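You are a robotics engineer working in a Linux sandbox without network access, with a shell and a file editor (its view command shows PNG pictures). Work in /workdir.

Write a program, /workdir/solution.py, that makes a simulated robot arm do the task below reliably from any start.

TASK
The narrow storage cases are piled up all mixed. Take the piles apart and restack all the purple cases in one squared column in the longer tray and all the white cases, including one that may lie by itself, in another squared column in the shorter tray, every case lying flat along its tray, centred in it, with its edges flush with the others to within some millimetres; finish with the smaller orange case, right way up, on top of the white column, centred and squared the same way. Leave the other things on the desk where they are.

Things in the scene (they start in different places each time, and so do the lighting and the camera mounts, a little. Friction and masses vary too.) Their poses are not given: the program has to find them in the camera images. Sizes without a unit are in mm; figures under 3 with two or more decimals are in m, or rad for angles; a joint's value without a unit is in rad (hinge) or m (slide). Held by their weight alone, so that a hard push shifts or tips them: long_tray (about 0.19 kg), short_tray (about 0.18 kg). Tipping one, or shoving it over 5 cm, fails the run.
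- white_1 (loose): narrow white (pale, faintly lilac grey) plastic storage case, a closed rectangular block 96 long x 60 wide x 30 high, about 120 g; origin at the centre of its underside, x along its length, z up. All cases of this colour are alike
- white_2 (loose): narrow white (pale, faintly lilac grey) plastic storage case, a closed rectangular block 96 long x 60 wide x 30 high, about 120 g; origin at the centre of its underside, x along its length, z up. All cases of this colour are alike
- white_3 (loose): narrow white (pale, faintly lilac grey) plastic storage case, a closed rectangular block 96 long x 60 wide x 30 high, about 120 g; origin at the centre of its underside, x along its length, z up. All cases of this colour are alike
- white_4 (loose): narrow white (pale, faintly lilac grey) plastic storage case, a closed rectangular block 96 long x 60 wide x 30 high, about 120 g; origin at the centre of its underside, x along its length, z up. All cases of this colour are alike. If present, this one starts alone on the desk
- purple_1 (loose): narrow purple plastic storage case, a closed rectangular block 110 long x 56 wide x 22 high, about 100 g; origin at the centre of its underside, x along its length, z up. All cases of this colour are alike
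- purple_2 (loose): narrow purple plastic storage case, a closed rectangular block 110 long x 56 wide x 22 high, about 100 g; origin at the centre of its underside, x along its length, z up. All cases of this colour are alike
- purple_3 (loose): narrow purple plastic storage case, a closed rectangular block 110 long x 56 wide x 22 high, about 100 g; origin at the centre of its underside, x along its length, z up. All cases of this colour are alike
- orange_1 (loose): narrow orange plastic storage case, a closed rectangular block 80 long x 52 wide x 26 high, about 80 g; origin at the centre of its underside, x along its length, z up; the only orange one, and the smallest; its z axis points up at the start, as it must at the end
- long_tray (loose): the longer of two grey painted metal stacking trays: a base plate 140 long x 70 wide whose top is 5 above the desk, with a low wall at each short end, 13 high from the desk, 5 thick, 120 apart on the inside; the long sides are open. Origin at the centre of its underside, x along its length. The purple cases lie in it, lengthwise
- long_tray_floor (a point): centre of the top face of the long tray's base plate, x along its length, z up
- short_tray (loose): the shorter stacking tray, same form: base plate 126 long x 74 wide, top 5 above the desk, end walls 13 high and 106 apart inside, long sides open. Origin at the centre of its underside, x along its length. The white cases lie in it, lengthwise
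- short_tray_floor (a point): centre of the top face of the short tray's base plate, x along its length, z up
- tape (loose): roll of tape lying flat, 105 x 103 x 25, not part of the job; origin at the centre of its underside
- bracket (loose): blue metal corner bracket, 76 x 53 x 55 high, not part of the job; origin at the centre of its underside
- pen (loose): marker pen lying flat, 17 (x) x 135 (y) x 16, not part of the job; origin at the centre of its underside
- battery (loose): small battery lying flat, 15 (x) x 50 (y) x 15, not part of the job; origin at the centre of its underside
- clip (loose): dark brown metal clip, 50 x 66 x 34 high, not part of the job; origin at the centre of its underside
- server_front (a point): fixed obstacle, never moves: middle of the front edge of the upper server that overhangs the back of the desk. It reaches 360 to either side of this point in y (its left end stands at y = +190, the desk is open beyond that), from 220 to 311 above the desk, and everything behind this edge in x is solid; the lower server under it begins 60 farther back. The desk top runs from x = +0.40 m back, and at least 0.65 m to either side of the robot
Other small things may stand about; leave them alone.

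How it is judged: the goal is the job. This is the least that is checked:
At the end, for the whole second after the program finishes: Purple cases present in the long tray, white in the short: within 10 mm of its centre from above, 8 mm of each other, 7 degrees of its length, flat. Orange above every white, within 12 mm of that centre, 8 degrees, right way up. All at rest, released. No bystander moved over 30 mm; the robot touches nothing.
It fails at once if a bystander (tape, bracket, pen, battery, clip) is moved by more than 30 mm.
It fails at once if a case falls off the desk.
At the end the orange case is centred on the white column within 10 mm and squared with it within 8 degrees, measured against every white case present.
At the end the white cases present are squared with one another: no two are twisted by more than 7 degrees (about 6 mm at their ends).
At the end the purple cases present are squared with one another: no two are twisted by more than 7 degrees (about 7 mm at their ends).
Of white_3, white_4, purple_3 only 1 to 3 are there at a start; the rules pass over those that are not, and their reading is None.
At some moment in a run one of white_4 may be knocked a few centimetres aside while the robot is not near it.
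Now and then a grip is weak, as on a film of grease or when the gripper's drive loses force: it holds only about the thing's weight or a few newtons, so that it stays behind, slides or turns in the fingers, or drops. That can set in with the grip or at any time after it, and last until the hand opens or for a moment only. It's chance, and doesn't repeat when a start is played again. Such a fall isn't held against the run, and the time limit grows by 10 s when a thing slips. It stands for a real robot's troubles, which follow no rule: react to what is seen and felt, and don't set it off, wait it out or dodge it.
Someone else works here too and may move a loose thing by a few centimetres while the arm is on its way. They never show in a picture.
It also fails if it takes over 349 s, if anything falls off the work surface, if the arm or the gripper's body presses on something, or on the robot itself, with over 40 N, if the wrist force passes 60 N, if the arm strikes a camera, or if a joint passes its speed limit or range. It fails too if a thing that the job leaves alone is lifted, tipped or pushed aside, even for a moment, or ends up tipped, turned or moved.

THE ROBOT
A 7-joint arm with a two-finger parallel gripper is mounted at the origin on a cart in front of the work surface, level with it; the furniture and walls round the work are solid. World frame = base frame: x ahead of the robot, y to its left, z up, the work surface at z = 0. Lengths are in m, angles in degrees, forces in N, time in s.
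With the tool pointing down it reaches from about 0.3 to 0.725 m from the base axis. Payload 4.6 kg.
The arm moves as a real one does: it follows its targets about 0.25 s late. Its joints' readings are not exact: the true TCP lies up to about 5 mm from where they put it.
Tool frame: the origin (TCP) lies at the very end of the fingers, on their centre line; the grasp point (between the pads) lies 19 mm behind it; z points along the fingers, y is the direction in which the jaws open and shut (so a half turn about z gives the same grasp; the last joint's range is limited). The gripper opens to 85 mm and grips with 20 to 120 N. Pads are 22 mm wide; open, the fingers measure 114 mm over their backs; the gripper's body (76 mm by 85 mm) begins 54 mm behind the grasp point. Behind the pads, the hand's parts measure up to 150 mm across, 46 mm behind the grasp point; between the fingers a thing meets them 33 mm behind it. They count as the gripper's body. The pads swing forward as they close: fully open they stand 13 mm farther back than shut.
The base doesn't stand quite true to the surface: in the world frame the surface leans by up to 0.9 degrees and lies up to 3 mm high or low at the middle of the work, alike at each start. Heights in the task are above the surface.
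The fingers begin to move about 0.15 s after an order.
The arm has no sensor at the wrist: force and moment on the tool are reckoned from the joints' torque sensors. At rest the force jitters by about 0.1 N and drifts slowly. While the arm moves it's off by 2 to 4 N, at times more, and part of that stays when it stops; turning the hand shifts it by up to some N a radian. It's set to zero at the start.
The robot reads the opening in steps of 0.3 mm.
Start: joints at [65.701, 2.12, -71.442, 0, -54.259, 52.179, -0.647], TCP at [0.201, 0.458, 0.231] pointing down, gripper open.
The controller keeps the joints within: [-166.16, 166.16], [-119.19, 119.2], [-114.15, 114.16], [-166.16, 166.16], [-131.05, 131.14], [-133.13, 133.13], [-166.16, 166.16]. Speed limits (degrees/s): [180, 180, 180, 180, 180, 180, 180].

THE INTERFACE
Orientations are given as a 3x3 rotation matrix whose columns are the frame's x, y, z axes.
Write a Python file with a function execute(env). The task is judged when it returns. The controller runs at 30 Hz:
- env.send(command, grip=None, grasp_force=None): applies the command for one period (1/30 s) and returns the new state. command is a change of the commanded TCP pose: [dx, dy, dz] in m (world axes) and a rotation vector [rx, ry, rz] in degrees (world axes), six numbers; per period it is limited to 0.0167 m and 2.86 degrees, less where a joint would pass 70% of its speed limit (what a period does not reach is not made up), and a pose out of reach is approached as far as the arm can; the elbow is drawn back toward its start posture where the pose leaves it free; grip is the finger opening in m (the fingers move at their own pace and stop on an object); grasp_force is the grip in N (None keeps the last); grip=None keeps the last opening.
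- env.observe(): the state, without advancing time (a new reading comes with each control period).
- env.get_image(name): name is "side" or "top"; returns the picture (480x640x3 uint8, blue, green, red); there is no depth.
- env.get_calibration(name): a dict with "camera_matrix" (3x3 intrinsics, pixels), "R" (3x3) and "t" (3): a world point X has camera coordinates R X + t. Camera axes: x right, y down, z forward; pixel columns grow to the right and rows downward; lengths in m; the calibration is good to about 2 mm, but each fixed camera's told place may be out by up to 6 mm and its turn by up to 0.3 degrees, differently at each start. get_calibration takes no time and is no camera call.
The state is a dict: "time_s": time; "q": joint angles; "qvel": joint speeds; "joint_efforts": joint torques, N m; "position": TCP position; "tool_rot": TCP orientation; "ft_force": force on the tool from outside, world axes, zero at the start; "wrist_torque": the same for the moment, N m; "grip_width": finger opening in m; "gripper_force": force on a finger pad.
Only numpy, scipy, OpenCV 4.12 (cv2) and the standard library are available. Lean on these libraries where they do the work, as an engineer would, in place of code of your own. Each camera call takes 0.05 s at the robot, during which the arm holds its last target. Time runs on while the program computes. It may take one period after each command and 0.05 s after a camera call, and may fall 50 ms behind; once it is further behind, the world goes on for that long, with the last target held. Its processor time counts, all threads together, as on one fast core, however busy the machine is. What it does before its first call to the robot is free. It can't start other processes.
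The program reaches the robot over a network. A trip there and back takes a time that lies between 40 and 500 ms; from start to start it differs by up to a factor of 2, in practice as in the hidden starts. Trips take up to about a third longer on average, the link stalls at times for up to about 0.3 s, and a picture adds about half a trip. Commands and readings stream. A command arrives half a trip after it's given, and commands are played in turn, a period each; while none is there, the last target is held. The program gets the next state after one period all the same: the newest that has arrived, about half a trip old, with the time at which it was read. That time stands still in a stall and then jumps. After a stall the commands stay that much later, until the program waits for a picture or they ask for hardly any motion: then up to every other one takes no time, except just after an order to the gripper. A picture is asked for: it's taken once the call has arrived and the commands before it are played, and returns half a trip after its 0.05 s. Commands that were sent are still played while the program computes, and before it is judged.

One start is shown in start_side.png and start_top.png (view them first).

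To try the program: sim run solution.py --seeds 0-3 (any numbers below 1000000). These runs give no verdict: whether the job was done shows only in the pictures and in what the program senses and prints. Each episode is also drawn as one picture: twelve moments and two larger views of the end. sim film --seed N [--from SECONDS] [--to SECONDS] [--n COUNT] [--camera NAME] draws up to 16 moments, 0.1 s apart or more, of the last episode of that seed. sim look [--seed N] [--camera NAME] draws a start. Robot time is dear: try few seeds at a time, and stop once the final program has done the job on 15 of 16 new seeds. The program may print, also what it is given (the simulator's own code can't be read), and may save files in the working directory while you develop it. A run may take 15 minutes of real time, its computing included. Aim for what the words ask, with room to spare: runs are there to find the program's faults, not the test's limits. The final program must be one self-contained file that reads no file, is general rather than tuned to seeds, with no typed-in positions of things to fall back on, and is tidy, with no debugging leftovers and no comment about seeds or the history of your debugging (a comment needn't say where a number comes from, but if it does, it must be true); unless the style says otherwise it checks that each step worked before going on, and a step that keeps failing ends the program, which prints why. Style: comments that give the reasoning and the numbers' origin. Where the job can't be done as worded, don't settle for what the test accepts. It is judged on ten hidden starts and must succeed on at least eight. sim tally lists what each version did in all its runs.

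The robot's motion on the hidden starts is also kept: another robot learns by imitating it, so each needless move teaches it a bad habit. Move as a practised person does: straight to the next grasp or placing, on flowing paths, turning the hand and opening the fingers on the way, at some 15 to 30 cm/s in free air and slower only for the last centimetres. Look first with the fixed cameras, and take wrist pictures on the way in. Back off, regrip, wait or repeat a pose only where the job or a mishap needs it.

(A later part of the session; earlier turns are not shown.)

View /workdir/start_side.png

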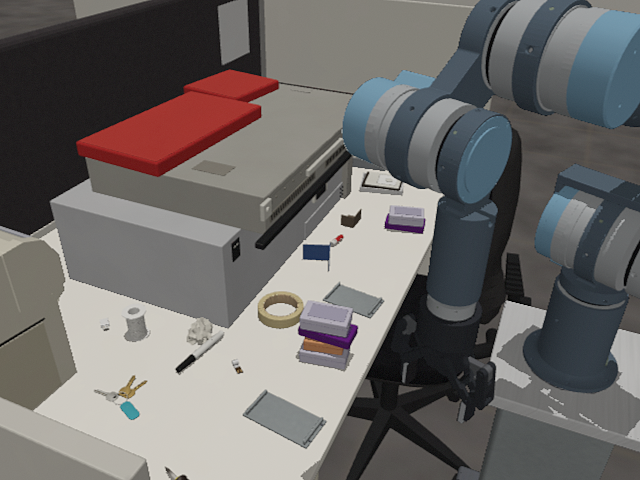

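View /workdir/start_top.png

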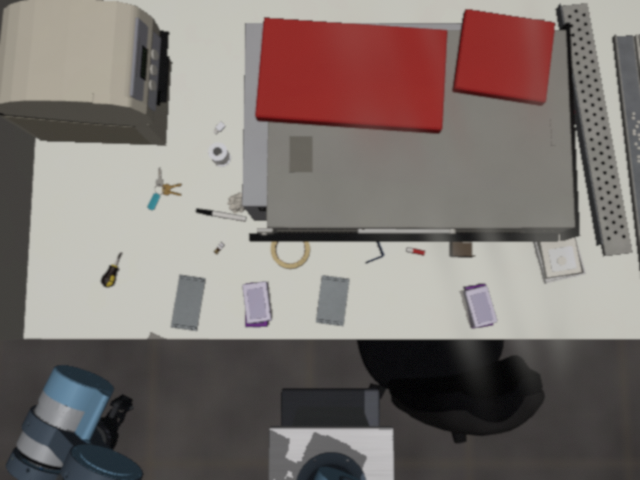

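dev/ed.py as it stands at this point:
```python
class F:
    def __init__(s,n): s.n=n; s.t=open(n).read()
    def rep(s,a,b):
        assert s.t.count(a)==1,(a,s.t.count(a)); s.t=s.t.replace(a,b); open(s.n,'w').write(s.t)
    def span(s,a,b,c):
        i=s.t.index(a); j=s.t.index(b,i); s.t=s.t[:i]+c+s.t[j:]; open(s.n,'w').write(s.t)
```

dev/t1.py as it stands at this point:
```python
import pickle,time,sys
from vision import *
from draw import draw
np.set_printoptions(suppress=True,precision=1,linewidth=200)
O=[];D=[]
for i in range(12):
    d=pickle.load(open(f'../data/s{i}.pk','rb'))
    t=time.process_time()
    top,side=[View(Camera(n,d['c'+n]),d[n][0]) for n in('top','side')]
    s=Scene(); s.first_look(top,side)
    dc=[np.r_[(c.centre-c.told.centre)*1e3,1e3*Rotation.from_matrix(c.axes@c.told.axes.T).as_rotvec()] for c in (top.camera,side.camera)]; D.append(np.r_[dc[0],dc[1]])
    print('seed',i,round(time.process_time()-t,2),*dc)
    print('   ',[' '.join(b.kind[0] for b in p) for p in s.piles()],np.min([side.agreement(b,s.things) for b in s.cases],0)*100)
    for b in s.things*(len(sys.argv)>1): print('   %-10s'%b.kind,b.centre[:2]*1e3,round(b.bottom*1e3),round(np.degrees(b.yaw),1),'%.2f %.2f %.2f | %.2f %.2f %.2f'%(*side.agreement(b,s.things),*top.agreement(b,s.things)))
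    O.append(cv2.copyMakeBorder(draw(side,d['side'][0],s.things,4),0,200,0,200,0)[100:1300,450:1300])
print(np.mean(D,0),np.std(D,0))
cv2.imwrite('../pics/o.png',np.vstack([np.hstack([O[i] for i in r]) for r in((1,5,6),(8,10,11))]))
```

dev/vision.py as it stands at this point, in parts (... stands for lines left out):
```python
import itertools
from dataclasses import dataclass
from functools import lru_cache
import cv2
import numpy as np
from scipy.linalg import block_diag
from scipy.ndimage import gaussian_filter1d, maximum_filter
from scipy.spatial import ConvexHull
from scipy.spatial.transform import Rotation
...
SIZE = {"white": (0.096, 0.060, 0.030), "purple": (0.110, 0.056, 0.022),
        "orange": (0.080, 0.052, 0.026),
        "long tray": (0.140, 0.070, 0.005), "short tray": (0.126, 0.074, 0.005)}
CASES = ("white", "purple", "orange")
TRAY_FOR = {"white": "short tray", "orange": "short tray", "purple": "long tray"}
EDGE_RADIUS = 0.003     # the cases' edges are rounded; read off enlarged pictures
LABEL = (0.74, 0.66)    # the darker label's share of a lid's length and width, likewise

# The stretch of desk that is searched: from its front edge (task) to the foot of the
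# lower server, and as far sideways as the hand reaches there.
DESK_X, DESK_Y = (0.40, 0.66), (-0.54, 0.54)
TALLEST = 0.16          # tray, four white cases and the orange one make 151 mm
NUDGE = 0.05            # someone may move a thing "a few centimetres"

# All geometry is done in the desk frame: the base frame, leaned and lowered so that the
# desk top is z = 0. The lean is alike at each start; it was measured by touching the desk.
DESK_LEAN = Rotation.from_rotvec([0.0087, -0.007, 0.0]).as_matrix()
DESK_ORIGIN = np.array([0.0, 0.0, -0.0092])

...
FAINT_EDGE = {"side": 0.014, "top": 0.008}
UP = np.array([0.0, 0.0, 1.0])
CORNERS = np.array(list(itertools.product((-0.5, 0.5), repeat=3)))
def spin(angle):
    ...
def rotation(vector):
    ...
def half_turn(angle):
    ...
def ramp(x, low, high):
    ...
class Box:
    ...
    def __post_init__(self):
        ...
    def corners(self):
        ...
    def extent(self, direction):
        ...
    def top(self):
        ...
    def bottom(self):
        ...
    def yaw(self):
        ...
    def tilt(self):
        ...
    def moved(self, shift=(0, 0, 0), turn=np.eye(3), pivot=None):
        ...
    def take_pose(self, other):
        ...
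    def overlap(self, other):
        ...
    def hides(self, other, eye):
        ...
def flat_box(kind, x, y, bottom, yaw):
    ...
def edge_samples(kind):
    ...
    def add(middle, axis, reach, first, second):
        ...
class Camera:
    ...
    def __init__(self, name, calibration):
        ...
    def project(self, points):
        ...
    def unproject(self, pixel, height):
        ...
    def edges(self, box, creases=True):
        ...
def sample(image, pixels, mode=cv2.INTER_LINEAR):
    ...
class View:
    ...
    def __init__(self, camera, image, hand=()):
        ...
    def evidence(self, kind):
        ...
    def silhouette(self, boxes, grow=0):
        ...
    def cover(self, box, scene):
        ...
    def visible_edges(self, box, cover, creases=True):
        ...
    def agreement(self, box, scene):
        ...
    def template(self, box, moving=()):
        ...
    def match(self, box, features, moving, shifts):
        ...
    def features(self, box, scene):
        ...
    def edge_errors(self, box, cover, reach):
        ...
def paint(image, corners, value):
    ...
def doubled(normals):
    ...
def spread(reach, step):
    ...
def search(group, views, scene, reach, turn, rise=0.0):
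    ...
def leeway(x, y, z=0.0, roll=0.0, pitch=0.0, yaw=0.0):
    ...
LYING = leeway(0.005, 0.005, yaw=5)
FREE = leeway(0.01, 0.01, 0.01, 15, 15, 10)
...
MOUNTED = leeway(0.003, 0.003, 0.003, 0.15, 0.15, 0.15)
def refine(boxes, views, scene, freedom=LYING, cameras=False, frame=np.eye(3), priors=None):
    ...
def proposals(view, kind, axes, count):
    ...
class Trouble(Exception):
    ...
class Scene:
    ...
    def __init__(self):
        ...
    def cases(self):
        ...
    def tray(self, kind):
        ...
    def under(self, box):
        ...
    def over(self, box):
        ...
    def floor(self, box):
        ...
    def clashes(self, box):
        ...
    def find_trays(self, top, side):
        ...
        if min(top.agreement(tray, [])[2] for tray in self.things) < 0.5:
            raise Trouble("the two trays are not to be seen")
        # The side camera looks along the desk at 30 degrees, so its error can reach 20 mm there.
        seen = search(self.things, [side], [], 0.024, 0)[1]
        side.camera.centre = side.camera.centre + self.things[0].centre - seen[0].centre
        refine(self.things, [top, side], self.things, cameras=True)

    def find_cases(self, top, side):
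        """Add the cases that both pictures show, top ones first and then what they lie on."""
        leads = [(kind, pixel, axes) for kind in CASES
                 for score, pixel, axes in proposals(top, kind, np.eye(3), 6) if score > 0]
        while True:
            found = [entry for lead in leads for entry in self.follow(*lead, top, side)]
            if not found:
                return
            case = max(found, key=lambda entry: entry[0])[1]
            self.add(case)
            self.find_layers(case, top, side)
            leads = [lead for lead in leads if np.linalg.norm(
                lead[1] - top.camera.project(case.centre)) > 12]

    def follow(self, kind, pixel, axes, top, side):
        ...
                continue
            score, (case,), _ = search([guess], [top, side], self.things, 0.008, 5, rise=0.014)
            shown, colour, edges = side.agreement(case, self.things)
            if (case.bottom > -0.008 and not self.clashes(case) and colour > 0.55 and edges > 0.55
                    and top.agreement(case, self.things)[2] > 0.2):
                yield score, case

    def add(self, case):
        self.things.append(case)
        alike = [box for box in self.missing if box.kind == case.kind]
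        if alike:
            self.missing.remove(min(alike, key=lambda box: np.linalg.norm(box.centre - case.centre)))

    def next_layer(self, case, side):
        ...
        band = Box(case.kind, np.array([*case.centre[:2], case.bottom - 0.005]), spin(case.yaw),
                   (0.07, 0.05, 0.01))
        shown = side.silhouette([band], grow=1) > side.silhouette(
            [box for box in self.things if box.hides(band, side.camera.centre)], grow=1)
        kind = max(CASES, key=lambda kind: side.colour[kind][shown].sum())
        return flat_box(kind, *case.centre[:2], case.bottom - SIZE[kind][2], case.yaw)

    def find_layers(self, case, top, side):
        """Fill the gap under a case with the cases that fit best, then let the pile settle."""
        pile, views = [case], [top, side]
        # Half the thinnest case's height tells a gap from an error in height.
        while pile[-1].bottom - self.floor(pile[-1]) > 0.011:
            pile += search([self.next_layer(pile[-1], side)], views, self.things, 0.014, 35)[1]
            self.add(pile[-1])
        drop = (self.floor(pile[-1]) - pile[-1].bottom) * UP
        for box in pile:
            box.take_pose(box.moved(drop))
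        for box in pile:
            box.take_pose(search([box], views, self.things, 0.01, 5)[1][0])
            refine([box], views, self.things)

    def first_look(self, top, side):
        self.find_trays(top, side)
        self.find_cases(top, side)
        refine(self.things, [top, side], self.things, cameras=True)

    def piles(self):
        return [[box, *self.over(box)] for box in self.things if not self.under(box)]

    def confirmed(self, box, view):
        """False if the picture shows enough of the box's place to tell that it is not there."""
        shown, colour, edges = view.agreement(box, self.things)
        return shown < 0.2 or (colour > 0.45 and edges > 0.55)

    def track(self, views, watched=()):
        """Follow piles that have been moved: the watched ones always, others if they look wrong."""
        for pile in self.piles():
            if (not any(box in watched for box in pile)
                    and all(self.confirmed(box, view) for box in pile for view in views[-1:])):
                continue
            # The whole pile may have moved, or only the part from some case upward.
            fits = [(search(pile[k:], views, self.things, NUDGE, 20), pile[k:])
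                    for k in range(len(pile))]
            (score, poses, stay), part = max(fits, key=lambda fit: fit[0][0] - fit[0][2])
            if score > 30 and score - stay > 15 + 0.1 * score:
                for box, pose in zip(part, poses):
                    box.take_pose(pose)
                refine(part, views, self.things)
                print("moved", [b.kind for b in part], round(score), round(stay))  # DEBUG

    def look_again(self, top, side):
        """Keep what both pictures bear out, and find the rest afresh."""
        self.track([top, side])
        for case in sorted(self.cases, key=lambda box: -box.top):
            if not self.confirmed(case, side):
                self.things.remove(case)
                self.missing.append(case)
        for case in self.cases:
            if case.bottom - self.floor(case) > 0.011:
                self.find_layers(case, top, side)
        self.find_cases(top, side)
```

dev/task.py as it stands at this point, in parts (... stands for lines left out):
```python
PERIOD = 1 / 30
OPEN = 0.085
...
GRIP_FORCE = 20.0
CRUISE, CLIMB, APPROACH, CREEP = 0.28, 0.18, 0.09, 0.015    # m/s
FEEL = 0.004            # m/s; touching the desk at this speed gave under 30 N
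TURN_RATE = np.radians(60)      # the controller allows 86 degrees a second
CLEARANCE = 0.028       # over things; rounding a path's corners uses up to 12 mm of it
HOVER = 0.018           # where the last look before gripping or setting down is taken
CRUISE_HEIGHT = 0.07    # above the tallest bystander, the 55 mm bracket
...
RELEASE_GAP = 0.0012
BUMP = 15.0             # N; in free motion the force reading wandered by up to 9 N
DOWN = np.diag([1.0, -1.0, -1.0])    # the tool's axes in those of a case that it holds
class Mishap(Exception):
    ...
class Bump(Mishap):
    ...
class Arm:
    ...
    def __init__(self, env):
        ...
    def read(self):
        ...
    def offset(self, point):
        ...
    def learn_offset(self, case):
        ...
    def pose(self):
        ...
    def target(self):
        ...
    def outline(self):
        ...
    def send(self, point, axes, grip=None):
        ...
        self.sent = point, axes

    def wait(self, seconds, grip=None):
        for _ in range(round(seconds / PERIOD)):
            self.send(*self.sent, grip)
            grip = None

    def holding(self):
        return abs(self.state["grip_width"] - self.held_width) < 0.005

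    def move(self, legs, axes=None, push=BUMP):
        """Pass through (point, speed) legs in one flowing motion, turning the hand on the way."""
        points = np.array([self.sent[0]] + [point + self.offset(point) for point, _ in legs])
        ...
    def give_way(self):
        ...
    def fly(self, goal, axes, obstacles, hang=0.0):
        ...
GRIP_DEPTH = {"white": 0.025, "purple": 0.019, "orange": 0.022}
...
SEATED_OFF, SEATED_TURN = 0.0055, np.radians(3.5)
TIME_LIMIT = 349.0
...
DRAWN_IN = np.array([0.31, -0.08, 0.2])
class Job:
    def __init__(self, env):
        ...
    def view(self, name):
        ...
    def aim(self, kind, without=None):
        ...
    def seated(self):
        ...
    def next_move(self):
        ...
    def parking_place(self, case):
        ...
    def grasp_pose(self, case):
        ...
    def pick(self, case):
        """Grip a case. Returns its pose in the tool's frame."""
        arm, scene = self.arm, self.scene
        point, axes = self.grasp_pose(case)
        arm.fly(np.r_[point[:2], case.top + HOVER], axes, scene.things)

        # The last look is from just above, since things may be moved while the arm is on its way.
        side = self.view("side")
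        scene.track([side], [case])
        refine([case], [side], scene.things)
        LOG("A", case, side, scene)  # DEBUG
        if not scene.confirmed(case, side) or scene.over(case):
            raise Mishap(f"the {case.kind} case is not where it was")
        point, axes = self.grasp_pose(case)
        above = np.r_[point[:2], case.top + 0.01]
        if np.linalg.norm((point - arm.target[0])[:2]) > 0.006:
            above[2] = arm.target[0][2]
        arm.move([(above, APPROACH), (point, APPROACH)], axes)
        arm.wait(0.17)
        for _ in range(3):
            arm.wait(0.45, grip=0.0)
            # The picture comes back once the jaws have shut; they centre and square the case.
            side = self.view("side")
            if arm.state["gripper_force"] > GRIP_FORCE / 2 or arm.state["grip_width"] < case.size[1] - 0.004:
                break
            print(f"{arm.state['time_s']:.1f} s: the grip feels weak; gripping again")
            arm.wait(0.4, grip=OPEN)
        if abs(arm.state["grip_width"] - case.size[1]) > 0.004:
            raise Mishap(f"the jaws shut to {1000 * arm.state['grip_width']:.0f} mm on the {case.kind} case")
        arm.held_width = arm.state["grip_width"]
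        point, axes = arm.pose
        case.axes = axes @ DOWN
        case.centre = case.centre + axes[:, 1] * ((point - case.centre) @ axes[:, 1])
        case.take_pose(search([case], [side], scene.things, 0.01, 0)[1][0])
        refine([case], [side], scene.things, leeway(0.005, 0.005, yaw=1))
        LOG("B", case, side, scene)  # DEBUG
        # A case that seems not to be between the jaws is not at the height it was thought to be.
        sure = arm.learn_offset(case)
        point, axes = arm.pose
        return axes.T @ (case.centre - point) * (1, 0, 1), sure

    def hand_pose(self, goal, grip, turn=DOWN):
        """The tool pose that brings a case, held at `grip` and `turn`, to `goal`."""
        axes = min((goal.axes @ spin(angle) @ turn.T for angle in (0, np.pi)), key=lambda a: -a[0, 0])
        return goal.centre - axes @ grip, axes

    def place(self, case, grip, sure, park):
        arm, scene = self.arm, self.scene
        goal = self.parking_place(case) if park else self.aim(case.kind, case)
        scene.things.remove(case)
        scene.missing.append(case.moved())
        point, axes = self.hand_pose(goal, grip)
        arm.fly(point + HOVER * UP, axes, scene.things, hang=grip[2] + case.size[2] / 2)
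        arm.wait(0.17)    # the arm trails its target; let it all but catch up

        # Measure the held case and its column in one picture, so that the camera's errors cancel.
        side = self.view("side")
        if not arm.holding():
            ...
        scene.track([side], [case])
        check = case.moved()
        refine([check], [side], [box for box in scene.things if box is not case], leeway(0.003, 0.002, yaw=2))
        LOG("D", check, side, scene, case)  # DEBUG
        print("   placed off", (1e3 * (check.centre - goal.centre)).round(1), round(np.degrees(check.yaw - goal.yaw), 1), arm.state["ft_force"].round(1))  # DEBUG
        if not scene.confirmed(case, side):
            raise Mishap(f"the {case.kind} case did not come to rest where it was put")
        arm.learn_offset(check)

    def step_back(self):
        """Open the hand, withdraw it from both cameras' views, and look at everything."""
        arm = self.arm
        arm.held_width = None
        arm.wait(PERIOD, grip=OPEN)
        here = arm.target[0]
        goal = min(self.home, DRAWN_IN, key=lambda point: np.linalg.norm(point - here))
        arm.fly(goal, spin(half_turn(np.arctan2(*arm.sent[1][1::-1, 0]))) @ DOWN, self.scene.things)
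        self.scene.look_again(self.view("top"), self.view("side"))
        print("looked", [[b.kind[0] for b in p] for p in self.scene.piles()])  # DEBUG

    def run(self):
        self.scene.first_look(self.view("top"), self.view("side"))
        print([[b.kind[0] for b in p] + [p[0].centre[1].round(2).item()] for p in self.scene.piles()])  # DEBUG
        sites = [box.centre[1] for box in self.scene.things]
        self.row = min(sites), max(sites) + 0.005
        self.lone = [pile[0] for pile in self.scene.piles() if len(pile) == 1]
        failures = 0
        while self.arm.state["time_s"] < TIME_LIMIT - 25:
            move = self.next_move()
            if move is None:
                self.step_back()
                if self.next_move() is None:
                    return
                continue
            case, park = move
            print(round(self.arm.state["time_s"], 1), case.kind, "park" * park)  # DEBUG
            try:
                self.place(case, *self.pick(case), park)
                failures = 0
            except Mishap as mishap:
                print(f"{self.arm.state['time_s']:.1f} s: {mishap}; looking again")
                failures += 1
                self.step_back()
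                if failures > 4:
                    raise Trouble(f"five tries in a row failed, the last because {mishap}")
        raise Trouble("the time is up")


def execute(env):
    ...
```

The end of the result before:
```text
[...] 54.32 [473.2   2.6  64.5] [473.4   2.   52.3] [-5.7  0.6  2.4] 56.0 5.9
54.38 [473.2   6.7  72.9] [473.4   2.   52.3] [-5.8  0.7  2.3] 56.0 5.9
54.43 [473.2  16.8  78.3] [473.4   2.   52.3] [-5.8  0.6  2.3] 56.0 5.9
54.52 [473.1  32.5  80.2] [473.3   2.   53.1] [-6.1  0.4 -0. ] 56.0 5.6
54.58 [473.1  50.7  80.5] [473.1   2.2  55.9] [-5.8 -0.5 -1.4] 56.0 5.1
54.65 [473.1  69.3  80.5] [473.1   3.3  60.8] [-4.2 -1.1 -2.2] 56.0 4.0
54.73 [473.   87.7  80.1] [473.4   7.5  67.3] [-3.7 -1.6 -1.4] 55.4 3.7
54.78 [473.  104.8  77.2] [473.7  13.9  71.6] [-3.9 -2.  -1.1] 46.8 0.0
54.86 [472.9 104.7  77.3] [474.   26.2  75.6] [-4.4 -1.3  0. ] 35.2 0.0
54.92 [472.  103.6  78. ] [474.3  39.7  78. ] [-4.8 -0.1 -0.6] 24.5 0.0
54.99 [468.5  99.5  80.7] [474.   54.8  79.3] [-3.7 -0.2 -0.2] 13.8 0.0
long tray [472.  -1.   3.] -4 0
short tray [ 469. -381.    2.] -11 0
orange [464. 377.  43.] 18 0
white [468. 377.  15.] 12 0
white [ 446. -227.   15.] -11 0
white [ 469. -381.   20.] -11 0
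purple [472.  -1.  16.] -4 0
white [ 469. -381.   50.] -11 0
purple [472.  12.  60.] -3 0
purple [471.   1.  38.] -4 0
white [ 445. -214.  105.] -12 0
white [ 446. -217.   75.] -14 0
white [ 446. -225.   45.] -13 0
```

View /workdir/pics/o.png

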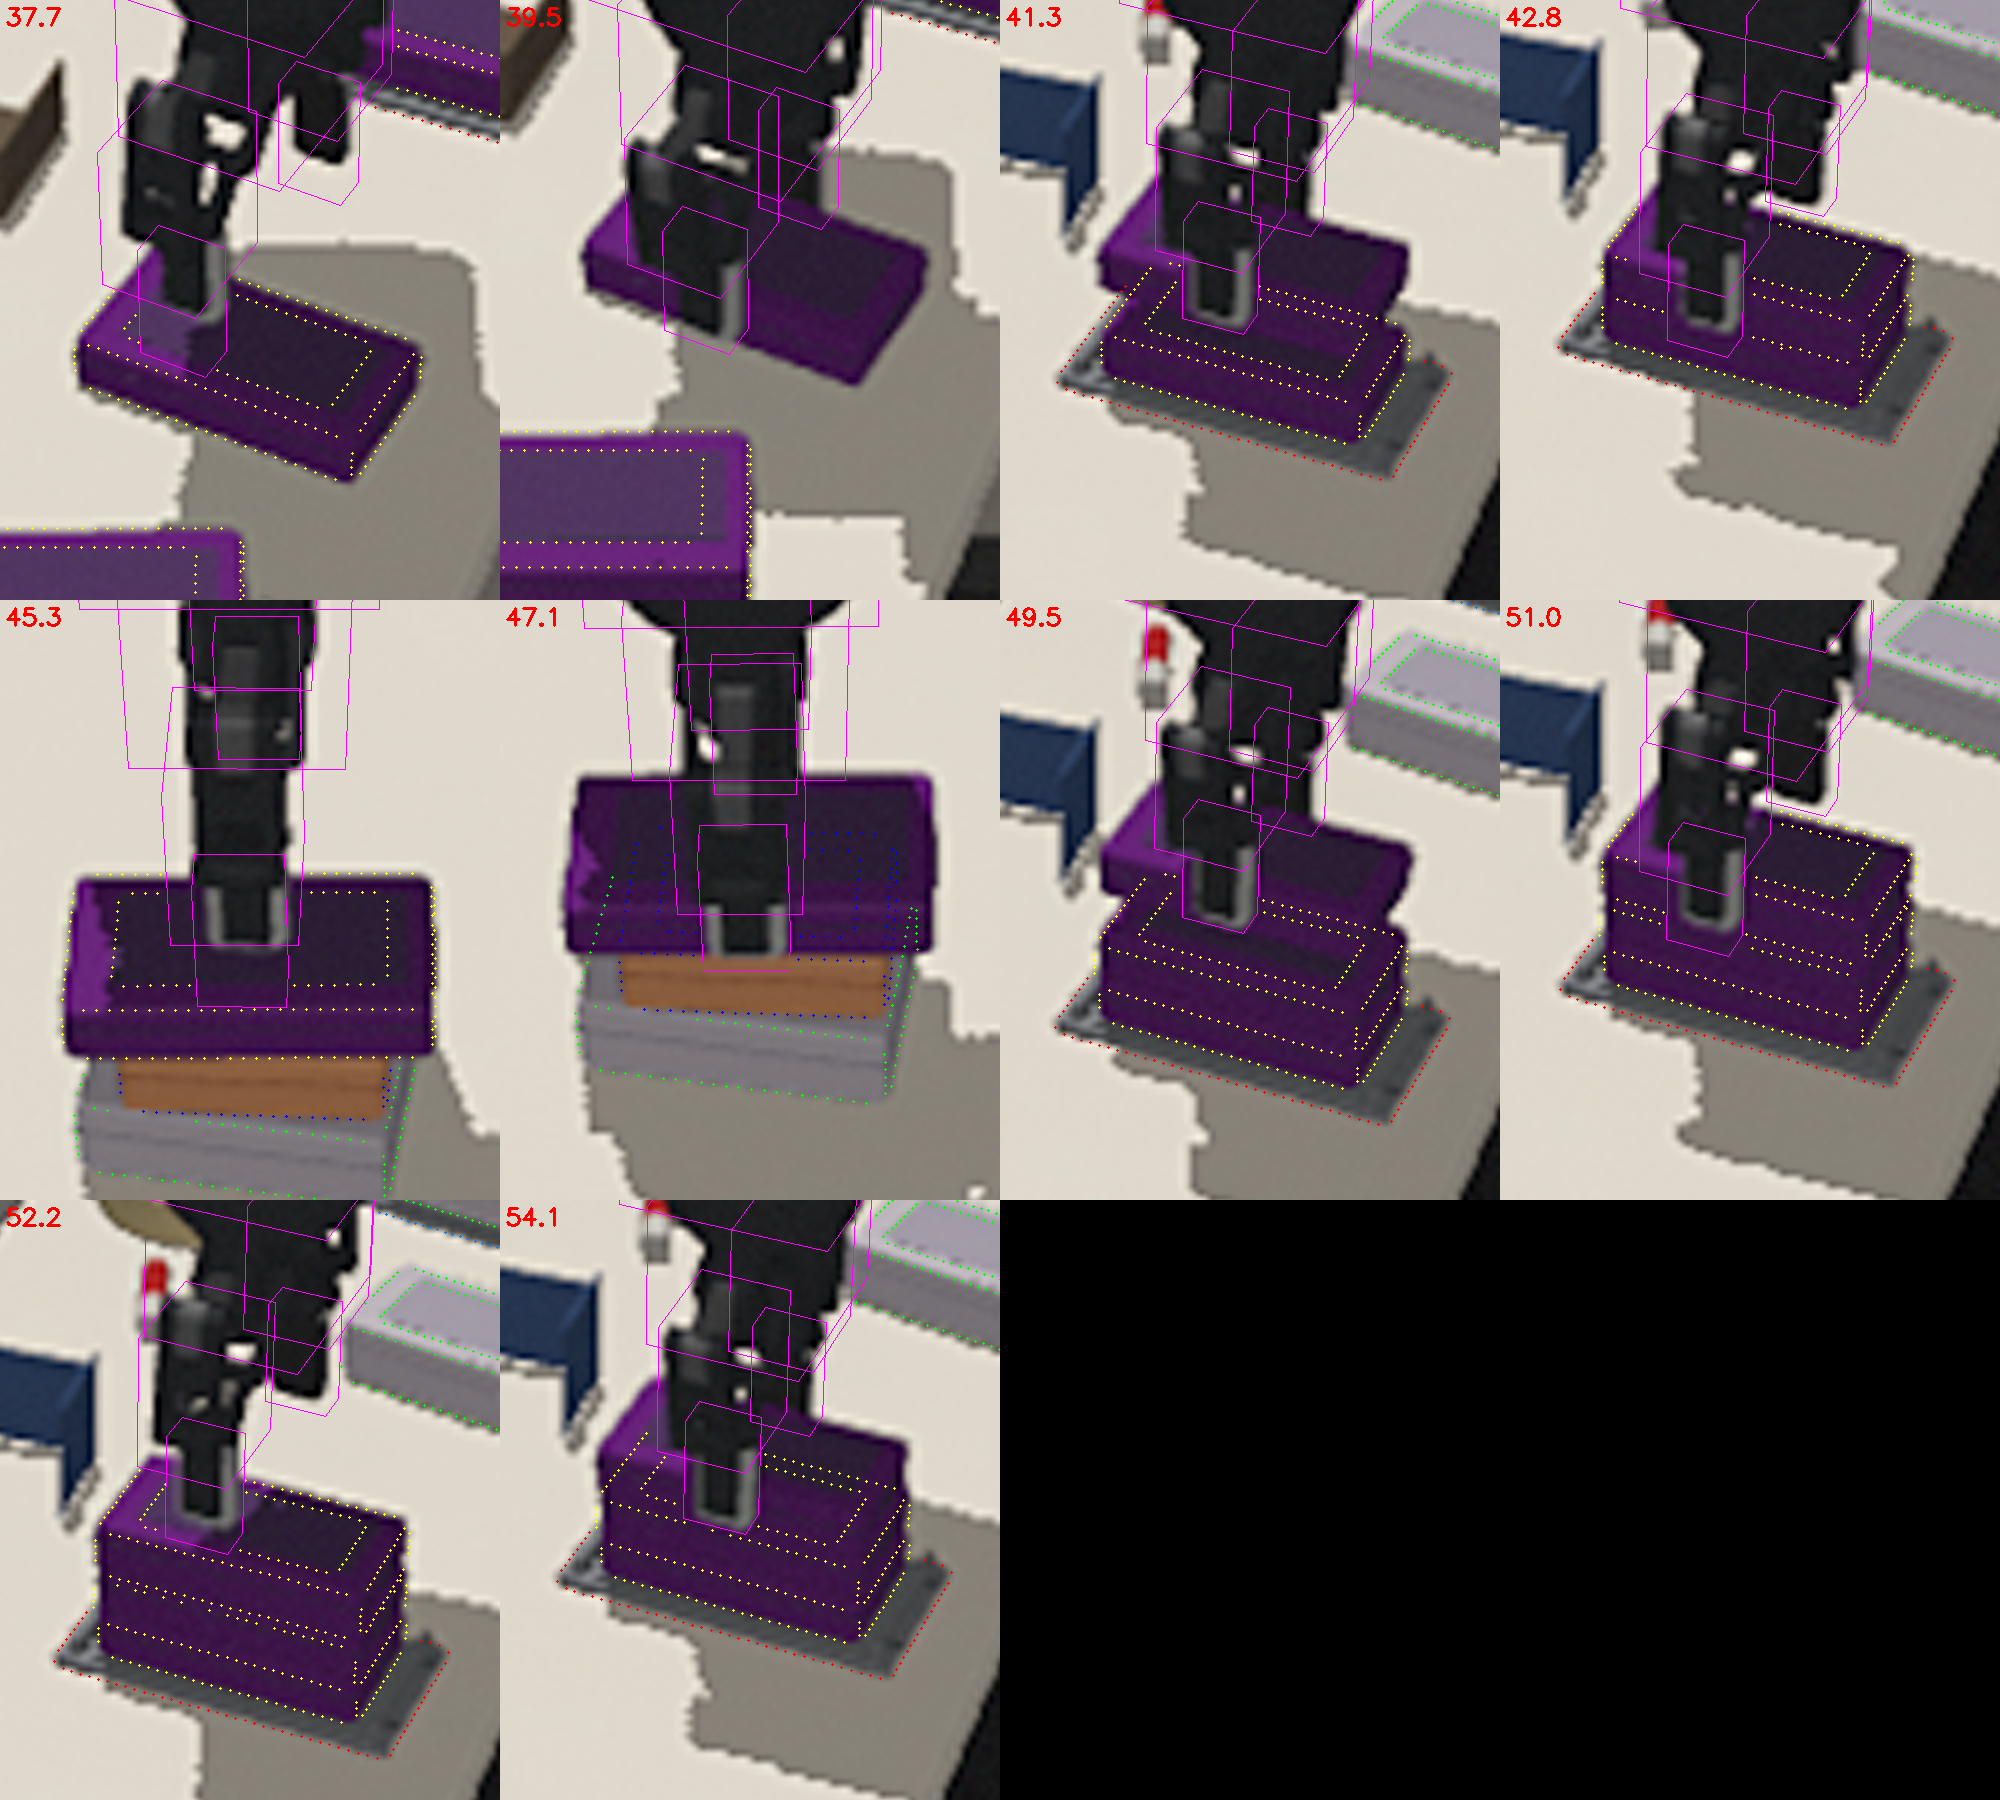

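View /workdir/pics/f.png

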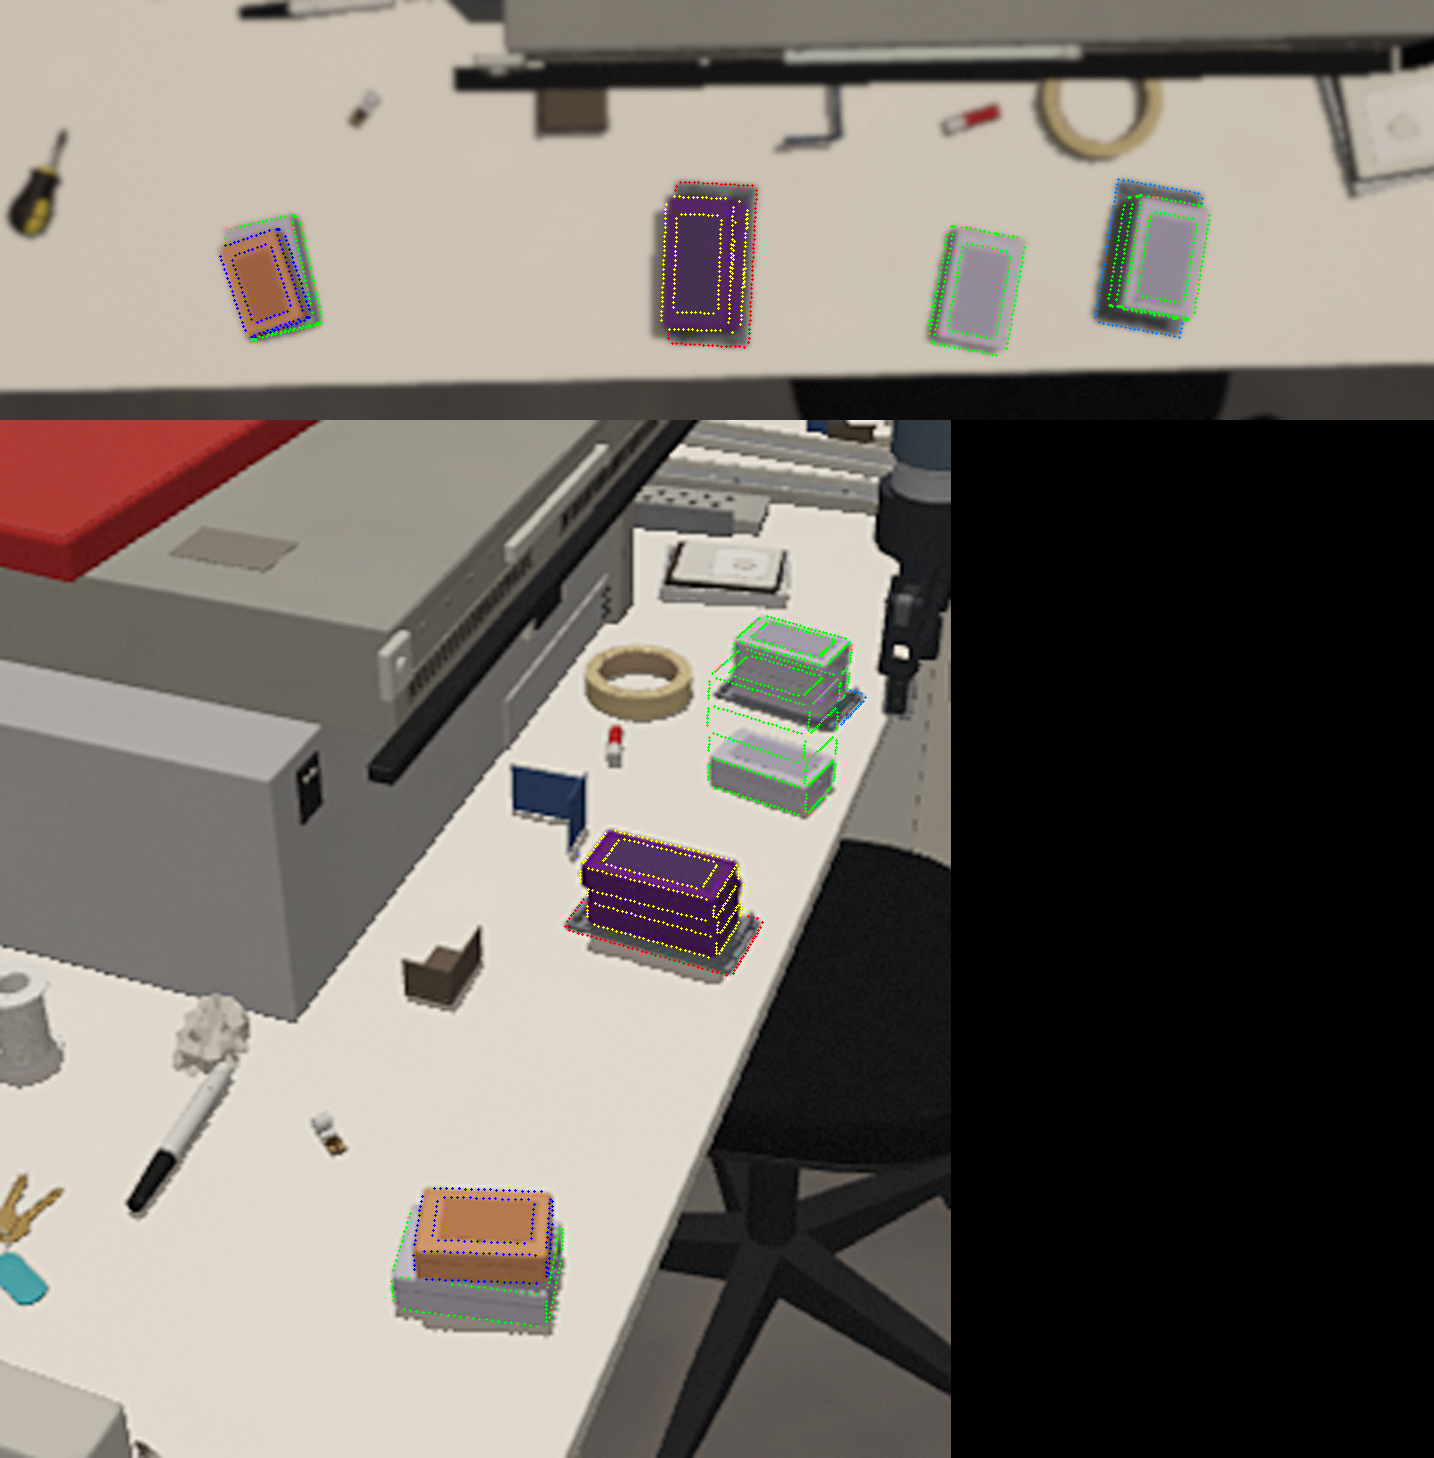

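```bash
cd /workdir/dev; python3 - <<'E'
from ed import F
v=F('vision.py'); t=F('task.py')
v.span("    def find_cases(","    def add(self",'''    def find_cases(self, top, side, kinds=CASES, stance=np.eye(3), fallen=False):
        """Add the cases that both pictures show, top ones first and then what they lie on.

        `fallen` limits the search to missing cases, which may have landed at a slant.
        """
        leads = [(kind, pixel, axes) for kind in kinds
                 for score, pixel, axes in proposals(top, kind, stance, 6) if score > 0]
        while True:
            if fallen:
                leads = [lead for lead in leads if any(box.kind == lead[0] for box in self.missing)]
            found = [entry for lead in leads for entry in self.follow(*lead, top, side, fallen)]
            for _, case in sorted(found, key=lambda entry: -entry[0]):
                if self.add_pile(case, top, side, fallen):
                    break
            else:
                return
            leads = [lead for lead in leads
                     if np.linalg.norm(lead[1] - top.camera.project(case.centre)) > 6]

    def follow(self, kind, pixel, axes, top, side, fallen):
        """Climb the top camera's sight line and yield the heights the side camera bears out."""
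        views = [top, side]
        unexplained = side.colour[kind] * (1 - side.silhouette(
            [box for box in self.things if box.kind == kind], grow=1))
        for height in np.arange(0.02, TALLEST, 0.025):
            guess = Box(kind, top.camera.unproject(pixel, height), axes)
            area = side.silhouette([guess]) > side.cover(guess, self.things)
            if (not area.any() or side.colour[kind][area].mean() < 0.4
                    or unexplained[area].mean() < 0.12):
                continue
            score, (case,), _ = search([guess], views, self.things, 0.008, 5, rise=0.014)
            if fallen:
                score, case = self.find_slant(case, views)
            _, colour, edges = side.agreement(case, self.things)
            if (case.bottom > -0.008 and not self.clashes(case) and colour > 0.55 and edges > 0.6
                    and top.agreement(case, self.things)[2] > 0.2):
                yield score, case

    def find_slant(self, case, views):
        """The best of several fits that start from different slants, and its score."""
        fits = []
        for roll, pitch in ((0, 0), (20, 0), (-20, 0), (0, 15), (0, -15)):
            turn = rotation(spin(case.yaw) @ np.radians([roll, pitch, 0]))
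            fit = search([case.moved(turn=turn)], views, self.things, 0.006, 5, rise=0.006)[1][0]
            for _ in range(2):
                refine([fit], views, self.things, FREE)
            fits.append((search([fit], views, self.things, 0, 0)[0], fit))
        score, fit = max(fits, key=lambda fit: fit[0])
        if fit.tilt < LEVEL:
            fit.axes = spin(fit.yaw)
        return score, fit

'''.rstrip()+"\n\n")
v.span("    def find_layers(","    def first_look",'''    def add_pile(self, case, top, side, fallen):
        """Add a case and those that fill the gap under it, unless the picture says otherwise."""
        pile, views = [case], [top, side]
        before = list(self.things), list(self.missing)
        self.add(case)
        if case.tilt > LEVEL:
            return True
        # Half the thinnest case's height tells a gap from an error in height.
        while pile[-1].bottom - self.floor(pile[-1]) > 0.011:
            guess = self.next_layer(pile[-1], side)
            if fallen and not any(box.kind == guess.kind for box in self.missing):
                break
            pile += search([guess], views, self.things, 0.014, 35)[1]
            self.add(pile[-1])
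        drop = self.floor(pile[-1]) - pile[-1].bottom
        for box in pile:
            box.take_pose(box.moved(drop * UP))
        for box in pile:
            box.take_pose(search([box], views, self.things, 0.01, 5)[1][0])
            refine([box], views, self.things)
        if abs(drop) < 0.011 and all(shown < 0.2 or colour > 0.4 for shown, colour, _ in
                                     (side.agreement(box, self.things) for box in pile)):
            return True
        self.things, self.missing = before
        return False

''')
v.t=v.t[:v.t.index("    def track(")]+'''    def track(self, views, watched=()):
        """Follow piles that have been moved: the watched ones always, others if they look wrong."""
        for pile in self.piles():
            if (not any(box in watched for box in pile)
                    and all(self.confirmed(box, views[-1]) for box in pile)):
                continue
            # The whole pile may have moved, or the part from some case upward. It takes
            # both cameras to tell if just one case in the middle has.
            parts = [pile[k:] for k in range(len(pile))] + [[box] for box in pile[:-1] if views[1:]]
            fits = [(search(part, views, self.things, NUDGE, 20), part) for part in parts]
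            (score, poses, stay), part = max(fits, key=lambda fit: fit[0][0] - fit[0][2])
            # Real moves gained 100 and more in trials, and chance fits under 30.
            if score > 50 and score - stay > 40 + 0.05 * score:
                for box, pose in zip(part, poses):
                    box.take_pose(pose)
                refine(part, views, self.things)
                print("moved", [b.kind for b in part], round(score), round(stay))  # DEBUG

    def lose(self, case):
        """Take a case off the map, to be looked for."""
        self.things.remove(case)
        self.missing.append(case.moved())

    def look_again(self, top, side):
        """Keep what both pictures bear out, and find the rest afresh."""
        if not self.missing:
            self.track([top, side], self.things)
        for case in sorted(self.cases, key=lambda box: -box.top):
            if case.tilt > LEVEL or not self.confirmed(case, side):
                for box in [case, *self.over(case)]:
                    self.lose(box)
        # Flat is likeliest; then steeply slanted, on a long side, or on an end.
        for stance in ((0, 0), (45, 0), (-45, 0), (90, 0), (0, 40), (0, -40), (0, 90)):
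            kinds = {box.kind for box in self.missing}
            self.find_cases(top, side, kinds, rotation(np.radians([*stance, 0])), fallen=True)
        self.track([top, side])
        if not self.missing:
            self.find_cases(top, side)
'''
v.rep("NUDGE = 0.05 ","LEVEL = np.radians(3)   # a smaller slant cannot be told from none in the pictures\nNUDGE = 0.05 ")
t.rep("        scene.things.remove(case)\n        scene.missing.append(case.moved())\n","        scene.lose(case)\n")
t.rep("arm.wait(0.45, grip=0.0)","arm.wait(0.55, grip=0.0)")
t.rep("""arm.state["gripper_force"] > GRIP_FORCE / 2 or""","""arm.state["gripper_force"] > 0.7 * GRIP_FORCE or""")
t.rep("""            side = self.view("side")
            if arm.state["gripper_force"]""","""            side = self.view("side")
            print("   force", round(arm.state["gripper_force"], 1), arm.state["ft_force"].round(1))  # DEBUG
            if arm.state["gripper_force"]""")
t.rep("""        arm.learn_offset(check)
""","""        if not any(box.kind == case.kind for box in scene.under(case)):
            arm.learn_offset(check)    # on its like, a case shows too little outline for this
""")
t.rep("""        arm.move([(above, APPROACH), (point, APPROACH)], axes)
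""","""        arm.open()
        arm.move([(above, APPROACH), (point, APPROACH)], axes)
""")
t.rep("    def holding(self):",'''    def open(self):
        """See that the fingers are open; from shut that takes them under a second."""
        for _ in range(60):
            if self.state["grip_width"] > OPEN - 0.006:
                return
            self.wait(PERIOD, OPEN)
        raise Trouble("the fingers do not open")

    def holding(self):''')
t.rep('''    def step_back(self):
        """Open the hand, withdraw it from both cameras' views, and look at everything."""
        arm = self.arm
        arm.held_width = None
        arm.wait(PERIOD, grip=OPEN)
''','''    def stayed_behind(self):
        """After a slip, see from where the hand is whether the case just stayed on its pile."""
        scene = self.scene
        if len(scene.missing) != 1:
            return False
        side, case = self.view("side"), scene.missing[0].moved()
        case.take_pose(search([case], [side], scene.things, 0.02, 10)[1][0])
        refine([case], [side], scene.things)
        shown, colour, edges = side.agreement(case, scene.things)
        if shown < 0.5 or colour < 0.65 or edges < 0.8 or abs(case.bottom - scene.floor(case)) > 0.003:
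            return False
        scene.add(case)
        return True

    def step_back(self):
        """Withdraw the hand from both cameras' views, and look at everything."""
        arm = self.arm
''')
t.rep('''                failures += 1
                self.step_back()
                if failures > 4:
                    raise Trouble(f"five tries in a row failed, the last because {mishap}")
''','''                failures += 1
                self.arm.held_width = None
                self.arm.wait(0.3, grip=OPEN)
                if failures > 1 or not self.stayed_behind():
                    self.step_back()
                if failures == 6:
                    raise Trouble(f"six tries in a row failed, the last because {mishap}")
''')
t.rep('''[[b.kind[0] for b in p] for p in self.scene.piles()])  # DEBUG

''','''[[b.kind[0] + str(round(np.degrees(b.tilt)) or "") for b in p] for p in self.scene.piles()], "missing", [b.kind for b in self.scene.missing])  # DEBUG
        if self.scene.missing:
            raise Trouble(f"a {self.scene.missing[0].kind} case is nowhere to be seen")

''')
E
OMP_NUM_THREADS=1 python3 t1.py | grep -v seed;  cat > go.sh <<'E'
#!/bin/bash
cd /workdir; cat dev/vision.py dev/task.py dev/debug.py $EXTRA > dbg.py
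for s in "$@"; do rm -f data/last.pk; sim run dbg.py --seeds $s-$s > data/r$s.txt; [ -f data/last.pk ] && mv data/last.pk data/r$s.pk; grep -vE '^       ([ABCDT] |e |lag|grip|placed|force)|^1 run|printed:|drawn' data/r$s.txt | sed -E ':a;N;$!ba;s/\n    ([0-9.]+ (white|purple|orange) ?(park)?)/ | \1/g'; done
E
./go.sh 1 3 4 5; cd ../data; grep -h force r[1345].txt | grep -v peaks| awk '{printf "%s ",$2}'; echo;  grep -h placed r[1345].txt
```

```text
    ['l', 's', 'w', 'w o p', 'p w'] [35.4 78.2 87.6]
    ['l', 's', 'w o p w', 'p w p', 'w'] [28.4 73.2 90.8]
    ['l', 's', 'w', 'w o p', 'p w'] [25.7 76.5 90.4]
    ['l', 's', 'w o p', 'p w p'] [31.3 72.6 53.6]
    ['l', 's', 'w o p w', 'p w p', 'w'] [28.9 74.6 87.6]
    ['l', 's', 'w o p w', 'p w p', 'w'] [27.3 68.  82.8]
    ['l', 's', 'p w p', 'w o p w', 'w'] [29.4 76.4 89.4]
    ['l', 's', 'w o p', 'p w p'] [21.  53.2 78. ]
    ['l', 's', 'p w p', 'w', 'w o p w'] [25.  74.7 83.5]
    ['l', 's', 'w o p', 'p w', 'w'] [25.3 75.1 90.4]
    ['l', 's', 'w', 'w o p w', 'p w p'] [21.3 61.1 76. ]
    ['l', 's', 'w', 'w o p w', 'p w p'] [23.1 66.2 80. ]
[ 0.3 -0.4  0.7 -0.5 -0.3  0.5 -0.6  1.   1.2 -0.   0.4 -0.7] [0.7 0.5 2.  0.9 0.9 1.5 1.7 1.7 2.4 2.  1.5 1.5]
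seed 1: stopped at 208.53 s: the program stopped with an error, or used up its computing time (208.53 s, 13.8 s of it while the program computed)
  peaks (forces smoothed over 0.04 s; joint_speed as a share of its limit): {'wrist_N': 18.56, 'joint_speed': 0.34}; upsets: ['white_4 knocked at 38.6 s']
    [['l', -0.0], ['s', -0.38], ['w', 'o', 'p', 'w', 0.38], ['p', 'w', 'p', 0.2], ['w', -0.19]] | 0.4 white  | 10.7 purple  | 19.0 white  | 27.4 purple  | 35.6 purple 
    moved ['white'] 222 73 | 44.0 orange park | 51.5 white  | 60.4 white  | 67.6 orange 
    moved ['white', 'white', 'white'] 255 202 | 77.9 orange park | 84.9 white park
    87.0 s: the white case is not where it was; looking again
    moved ['white'] 358 243
    looked [['l', 'p', 'p', 'p'], ['s', 'w', 'w', 'w', 'w'], ['o']] missing [] | 89.6 white park
    moved ['white'] 160 111 | 99.7 white park
    moved ['white'] 145 94 | 109.6 white  | 117.6 white  | 127.3 orange 
    moved ['white'] 101 47
    looked [['l', 'p', 'p', 'p'], ['s', 'w', 'w', 'w', 'w', 'o']] missing [] | 137.5 orange park | 146.5 white park
    moved ['white'] 148 76 | 155.2 white  | 162.8 orange 
      File "/workdir/dbg.py", line 1110, in execute
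        finally: _pk.dump((_R,np.array(_S)),open(f'/workdir/data/last.pk','wb'))
                 ~~~~~~~~^^^^^^^^^^^^^^^^^^^^^^^^^^^^^^^^^^^^^^^^^^^^^^^^^^^^^^^
    OSError: [Errno 27] File too large
    
    moved ['white'] 102 52
    looked [['l', 'p', 'p', 'p'], ['s', 'w', 'w', 'w', 'w', 'o']] missing [] | 172.8 orange park | 181.9 white park
    moved ['white'] 147 91 | 190.6 white  | 198.1 orange 
    looked [['l', 'p', 'p', 'p'], ['s', 'w', 'w', 'w', 'w', 'o']] missing []
    Done: both columns stand squared in their trays.
seed 3: ran (70.1 s, 4.08 s of it while the program computed)
  peaks (forces smoothed over 0.04 s; joint_speed as a share of its limit): {'wrist_N': 17.02, 'joint_speed': 0.34}; upsets: ['short_tray was moved 25 mm at 2.6 s']
    [['l', 0.38], ['s', 0.19], ['w', 'o', 'p', -0.0], ['p', 'w', 'p', -0.39]] | 0.4 purple 
    moved ['short tray'] 394 115 | 10.1 purple  | 21.2 white  | 31.8 purple  | 42.3 orange park | 49.9 white  | 56.6 orange 
    looked [['l', 'p', 'p', 'p'], ['s', 'w', 'w', 'o']] missing []
    Done: both columns stand squared in their trays.
seed 4: ran (99.58 s, 7.65 s of it while the program computed)
  peaks (forces smoothed over 0.04 s; joint_speed as a share of its limit): {'wrist_N': 20.48, 'joint_speed': 0.25}
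    [['l', -0.19], ['s', 0.38], ['w', 'o', 'p', 'w', 0.19], ['p', 'w', 'p', -0.37], ['w', 0.0]] | 0.6 white  | 9.5 purple 
    13.5 s: the grip feels weak; gripping again
    14.7 s: the grip feels weak; gripping again | 20.1 purple  | 27.3 white 
    29.2 s: the white case is not where it was; looking again
    looked [['l', 'p', 'p'], ['s', 'w'], ['w', 'o'], ['p', 'w'], ['w']] missing [] | 31.9 white 
       touched early the hand met 6 N | 44.4 purple  | 53.6 orange park | 62.7 white  | 71.2 white  | 80.2 orange 
       touched early the hand met 8 N
    looked [['l', 'p', 'p', 'p'], ['s', 'w', 'w', 'w', 'w', 'o']] missing []
    Done: both columns stand squared in their trays.
seed 5: ran (89.78 s, 5.38 s of it while the program computed)
  peaks (forces smoothed over 0.04 s; joint_speed as a share of its limit): {'wrist_N': 17.49, 'joint_speed': 0.22}; upsets: ['white_4 knocked at 22.1 s']
    [['l', 0.19], ['s', -0.0], ['w', 'o', 'p', 'w', 0.38], ['p', 'w', 'p', -0.38], ['w', -0.2]] | 0.8 white  | 10.2 purple  | 18.4 purple 
    moved ['white'] 78 30 | 28.5 white 
    moved ['white'] 228 140 | 38.1 purple  | 47.5 orange park | 57.3 white  | 67.3 white  | 75.4 orange 
    looked [['l', 'p', 'p', 'p'], ['s', 'w', 'w', 'w', 'w', 'o']] missing []
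    Done: both columns stand squared in their trays.
21.5 20.3 20.7 20.1 20.7 21.2 21.1 18.2 20.2 19.7 21.5 20.7 21.1 19.1 18.9 20.5 21.5 18.3 18.6 20.1 20.6 19.2 18.7 19.4 20.7 19.4 20.9 19.7 20.3 20.4 20.6 9.4 3.7 21.3 21.2 20.2 20.5 19.5 20.8 19.1 20.4 21.3 20.4 20.4 21.3 20.8 20.9 21.4 19.2 20.7 
       placed off [ 0.5  0.2 -0. ] 0.0 [-4.8  0.3  1.5]
       placed off [ 0.6  0.2 -0. ] 0.4 [-5.  -0.4  1.8]
       placed off [-0.   1.1 -0. ] -0.2 [-4.8  0.4  0.9]
       placed off [-0.6  1.5 -0. ] -0.1 [-4.9  0.5  2. ]
       placed off [-0.4  1.4 -0. ] 0.3 [-4.6  0.8  0.8]
       placed off [ 0.8  0.3 -0. ] 0.6 [-3.9 -0.1  2.8]
       placed off [-0.7  1.1 -0. ] 0.1 [-5.5  0.7 -0. ]
       placed off [-0.4  1.1 -0. ] -0.4 [-6.3  0.   1.4]
       placed off [ 0.1 -0.2  0. ] 0.2 [-5.5  0.4  1.2]
       placed off [ 0.4  0.3 -0. ] 0.2 [-4.5  0.7  0.6]
       placed off [ 0.7  0.3 -0. ] 0.7 [-4.2 -0.7  1.4]
       placed off [ 0.7  0.2 -0. ] -0.6 [-3.8  0.1  1.8]
       placed off [-0.4  0.7 -0. ] 0.0 [-4.5  3.2  1.5]
       placed off [-0.1  0.4 -0. ] -0.1 [-5.3 -0.2  1.5]
       placed off [ 0.1 -0.7  0. ] 0.3 [-5.5  0.8  0.5]
       placed off [ 0.4 -0.1  0. ] 0.3 [-4.5  0.1  2.5]
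       placed off [ 0.8  0.3 -0. ] 0.4 [-4.1  0.1  2.3]
       placed off [-0.5  0.7 -0. ] -0.2 [-6.2  1.3  1.3]
       placed off [ 0.  -0.7  0. ] 0.3 [-4.7  0.5  2.4]
       placed off [ 0.6  0.  -0. ] 0.2 [-4.1  0.4  2.5]
       placed off [ 0.8  0.2 -0. ] 0.3 [-3.1  0.9  1.3]
       placed off [-0.2  0.6 -0. ] -0.1 [-4.1  2.   1.1]
       placed off [-0.4 -0.6  0. ] 0.1 [-4.9  1.   1.5]
       placed off [-0.   2.4 -0. ] -0.8 [-0.6 -2.  -0.2]
       placed off [ 1.1  0.4 -0. ] -0.6 [ 0.1 -2.3 -0.1]
       placed off [0.5 0.2 0. ] 1.4 [ 0.5 -2.2  0.4]
       placed off [-1.3  0.5 -0. ] -0.3 [-0.9 -2.6  0.7]
       placed off [ 0.8 -0.3  0. ] 0.2 [ 0.8 -2.6  0.8]
       placed off [-0.   0.1  0. ] -0.1 [ 0.1 -2.6 -0.4]
       placed off [-0.2 -0.3  0. ] -0.0 [ 0.1 -2.4  0.5]
       placed off [-0.4  0.9 -0. ] 0.1 [1.5 3.1 1.3]
       placed off [-0.1  1.9 -0. ] -0.3 [1.3 4.9 1.6]
       placed off [-0.7  0.8 -0. ] -0.2 [0.4 5.7 2. ]
       placed off [ 1.5  1.  -0. ] -0.3 [1.7 3.9 0.4]
       placed off [-0.7  0.9 -0. ] 0.1 [1.2 4.  2.2]
       placed off [ 0.3  0.3 -0. ] 0.4 [0.4 4.3 1.5]
       placed off [ 0.2  0.6 -0. ] 0.0 [1.6 2.9 1.8]
       placed off [ 0.1  0.7 -0. ] -0.8 [0.7 4.1 1.4]
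       placed off [ 1.4  1.  -0. ] 0.1 [-0.   4.4  0.4]
       placed off [-0.3  0.3 -0. ] 0.0 [ 3.8 -1.2  2.4]
       placed off [-0.1 -0.3 -0. ] -0.2 [ 3.2 -1.4  0.6]
       placed off [ 1.1  0.  -0. ] -0.7 [ 3.  -1.2  1.1]
       placed off [ 0.3 -0.1  0. ] 0.0 [ 2.9 -1.1  1.5]
       placed off [ 0.5 -0.2 -0. ] -0.8 [ 3.5 -1.2  1.6]
       placed off [ 0.1 -0.  -0. ] 0.3 [ 3.4 -2.2  2.4]
       placed off [-0.  -0.6  0. ] -0.1 [ 2.5 -0.9  0.8]
       placed off [-0.  -0.3  0. ] 0.4 [ 2.4 -0.2  1.1]
       placed off [ 0.7 -0.3  0. ] 0.0 [ 3.7 -0.7  2.2]
```

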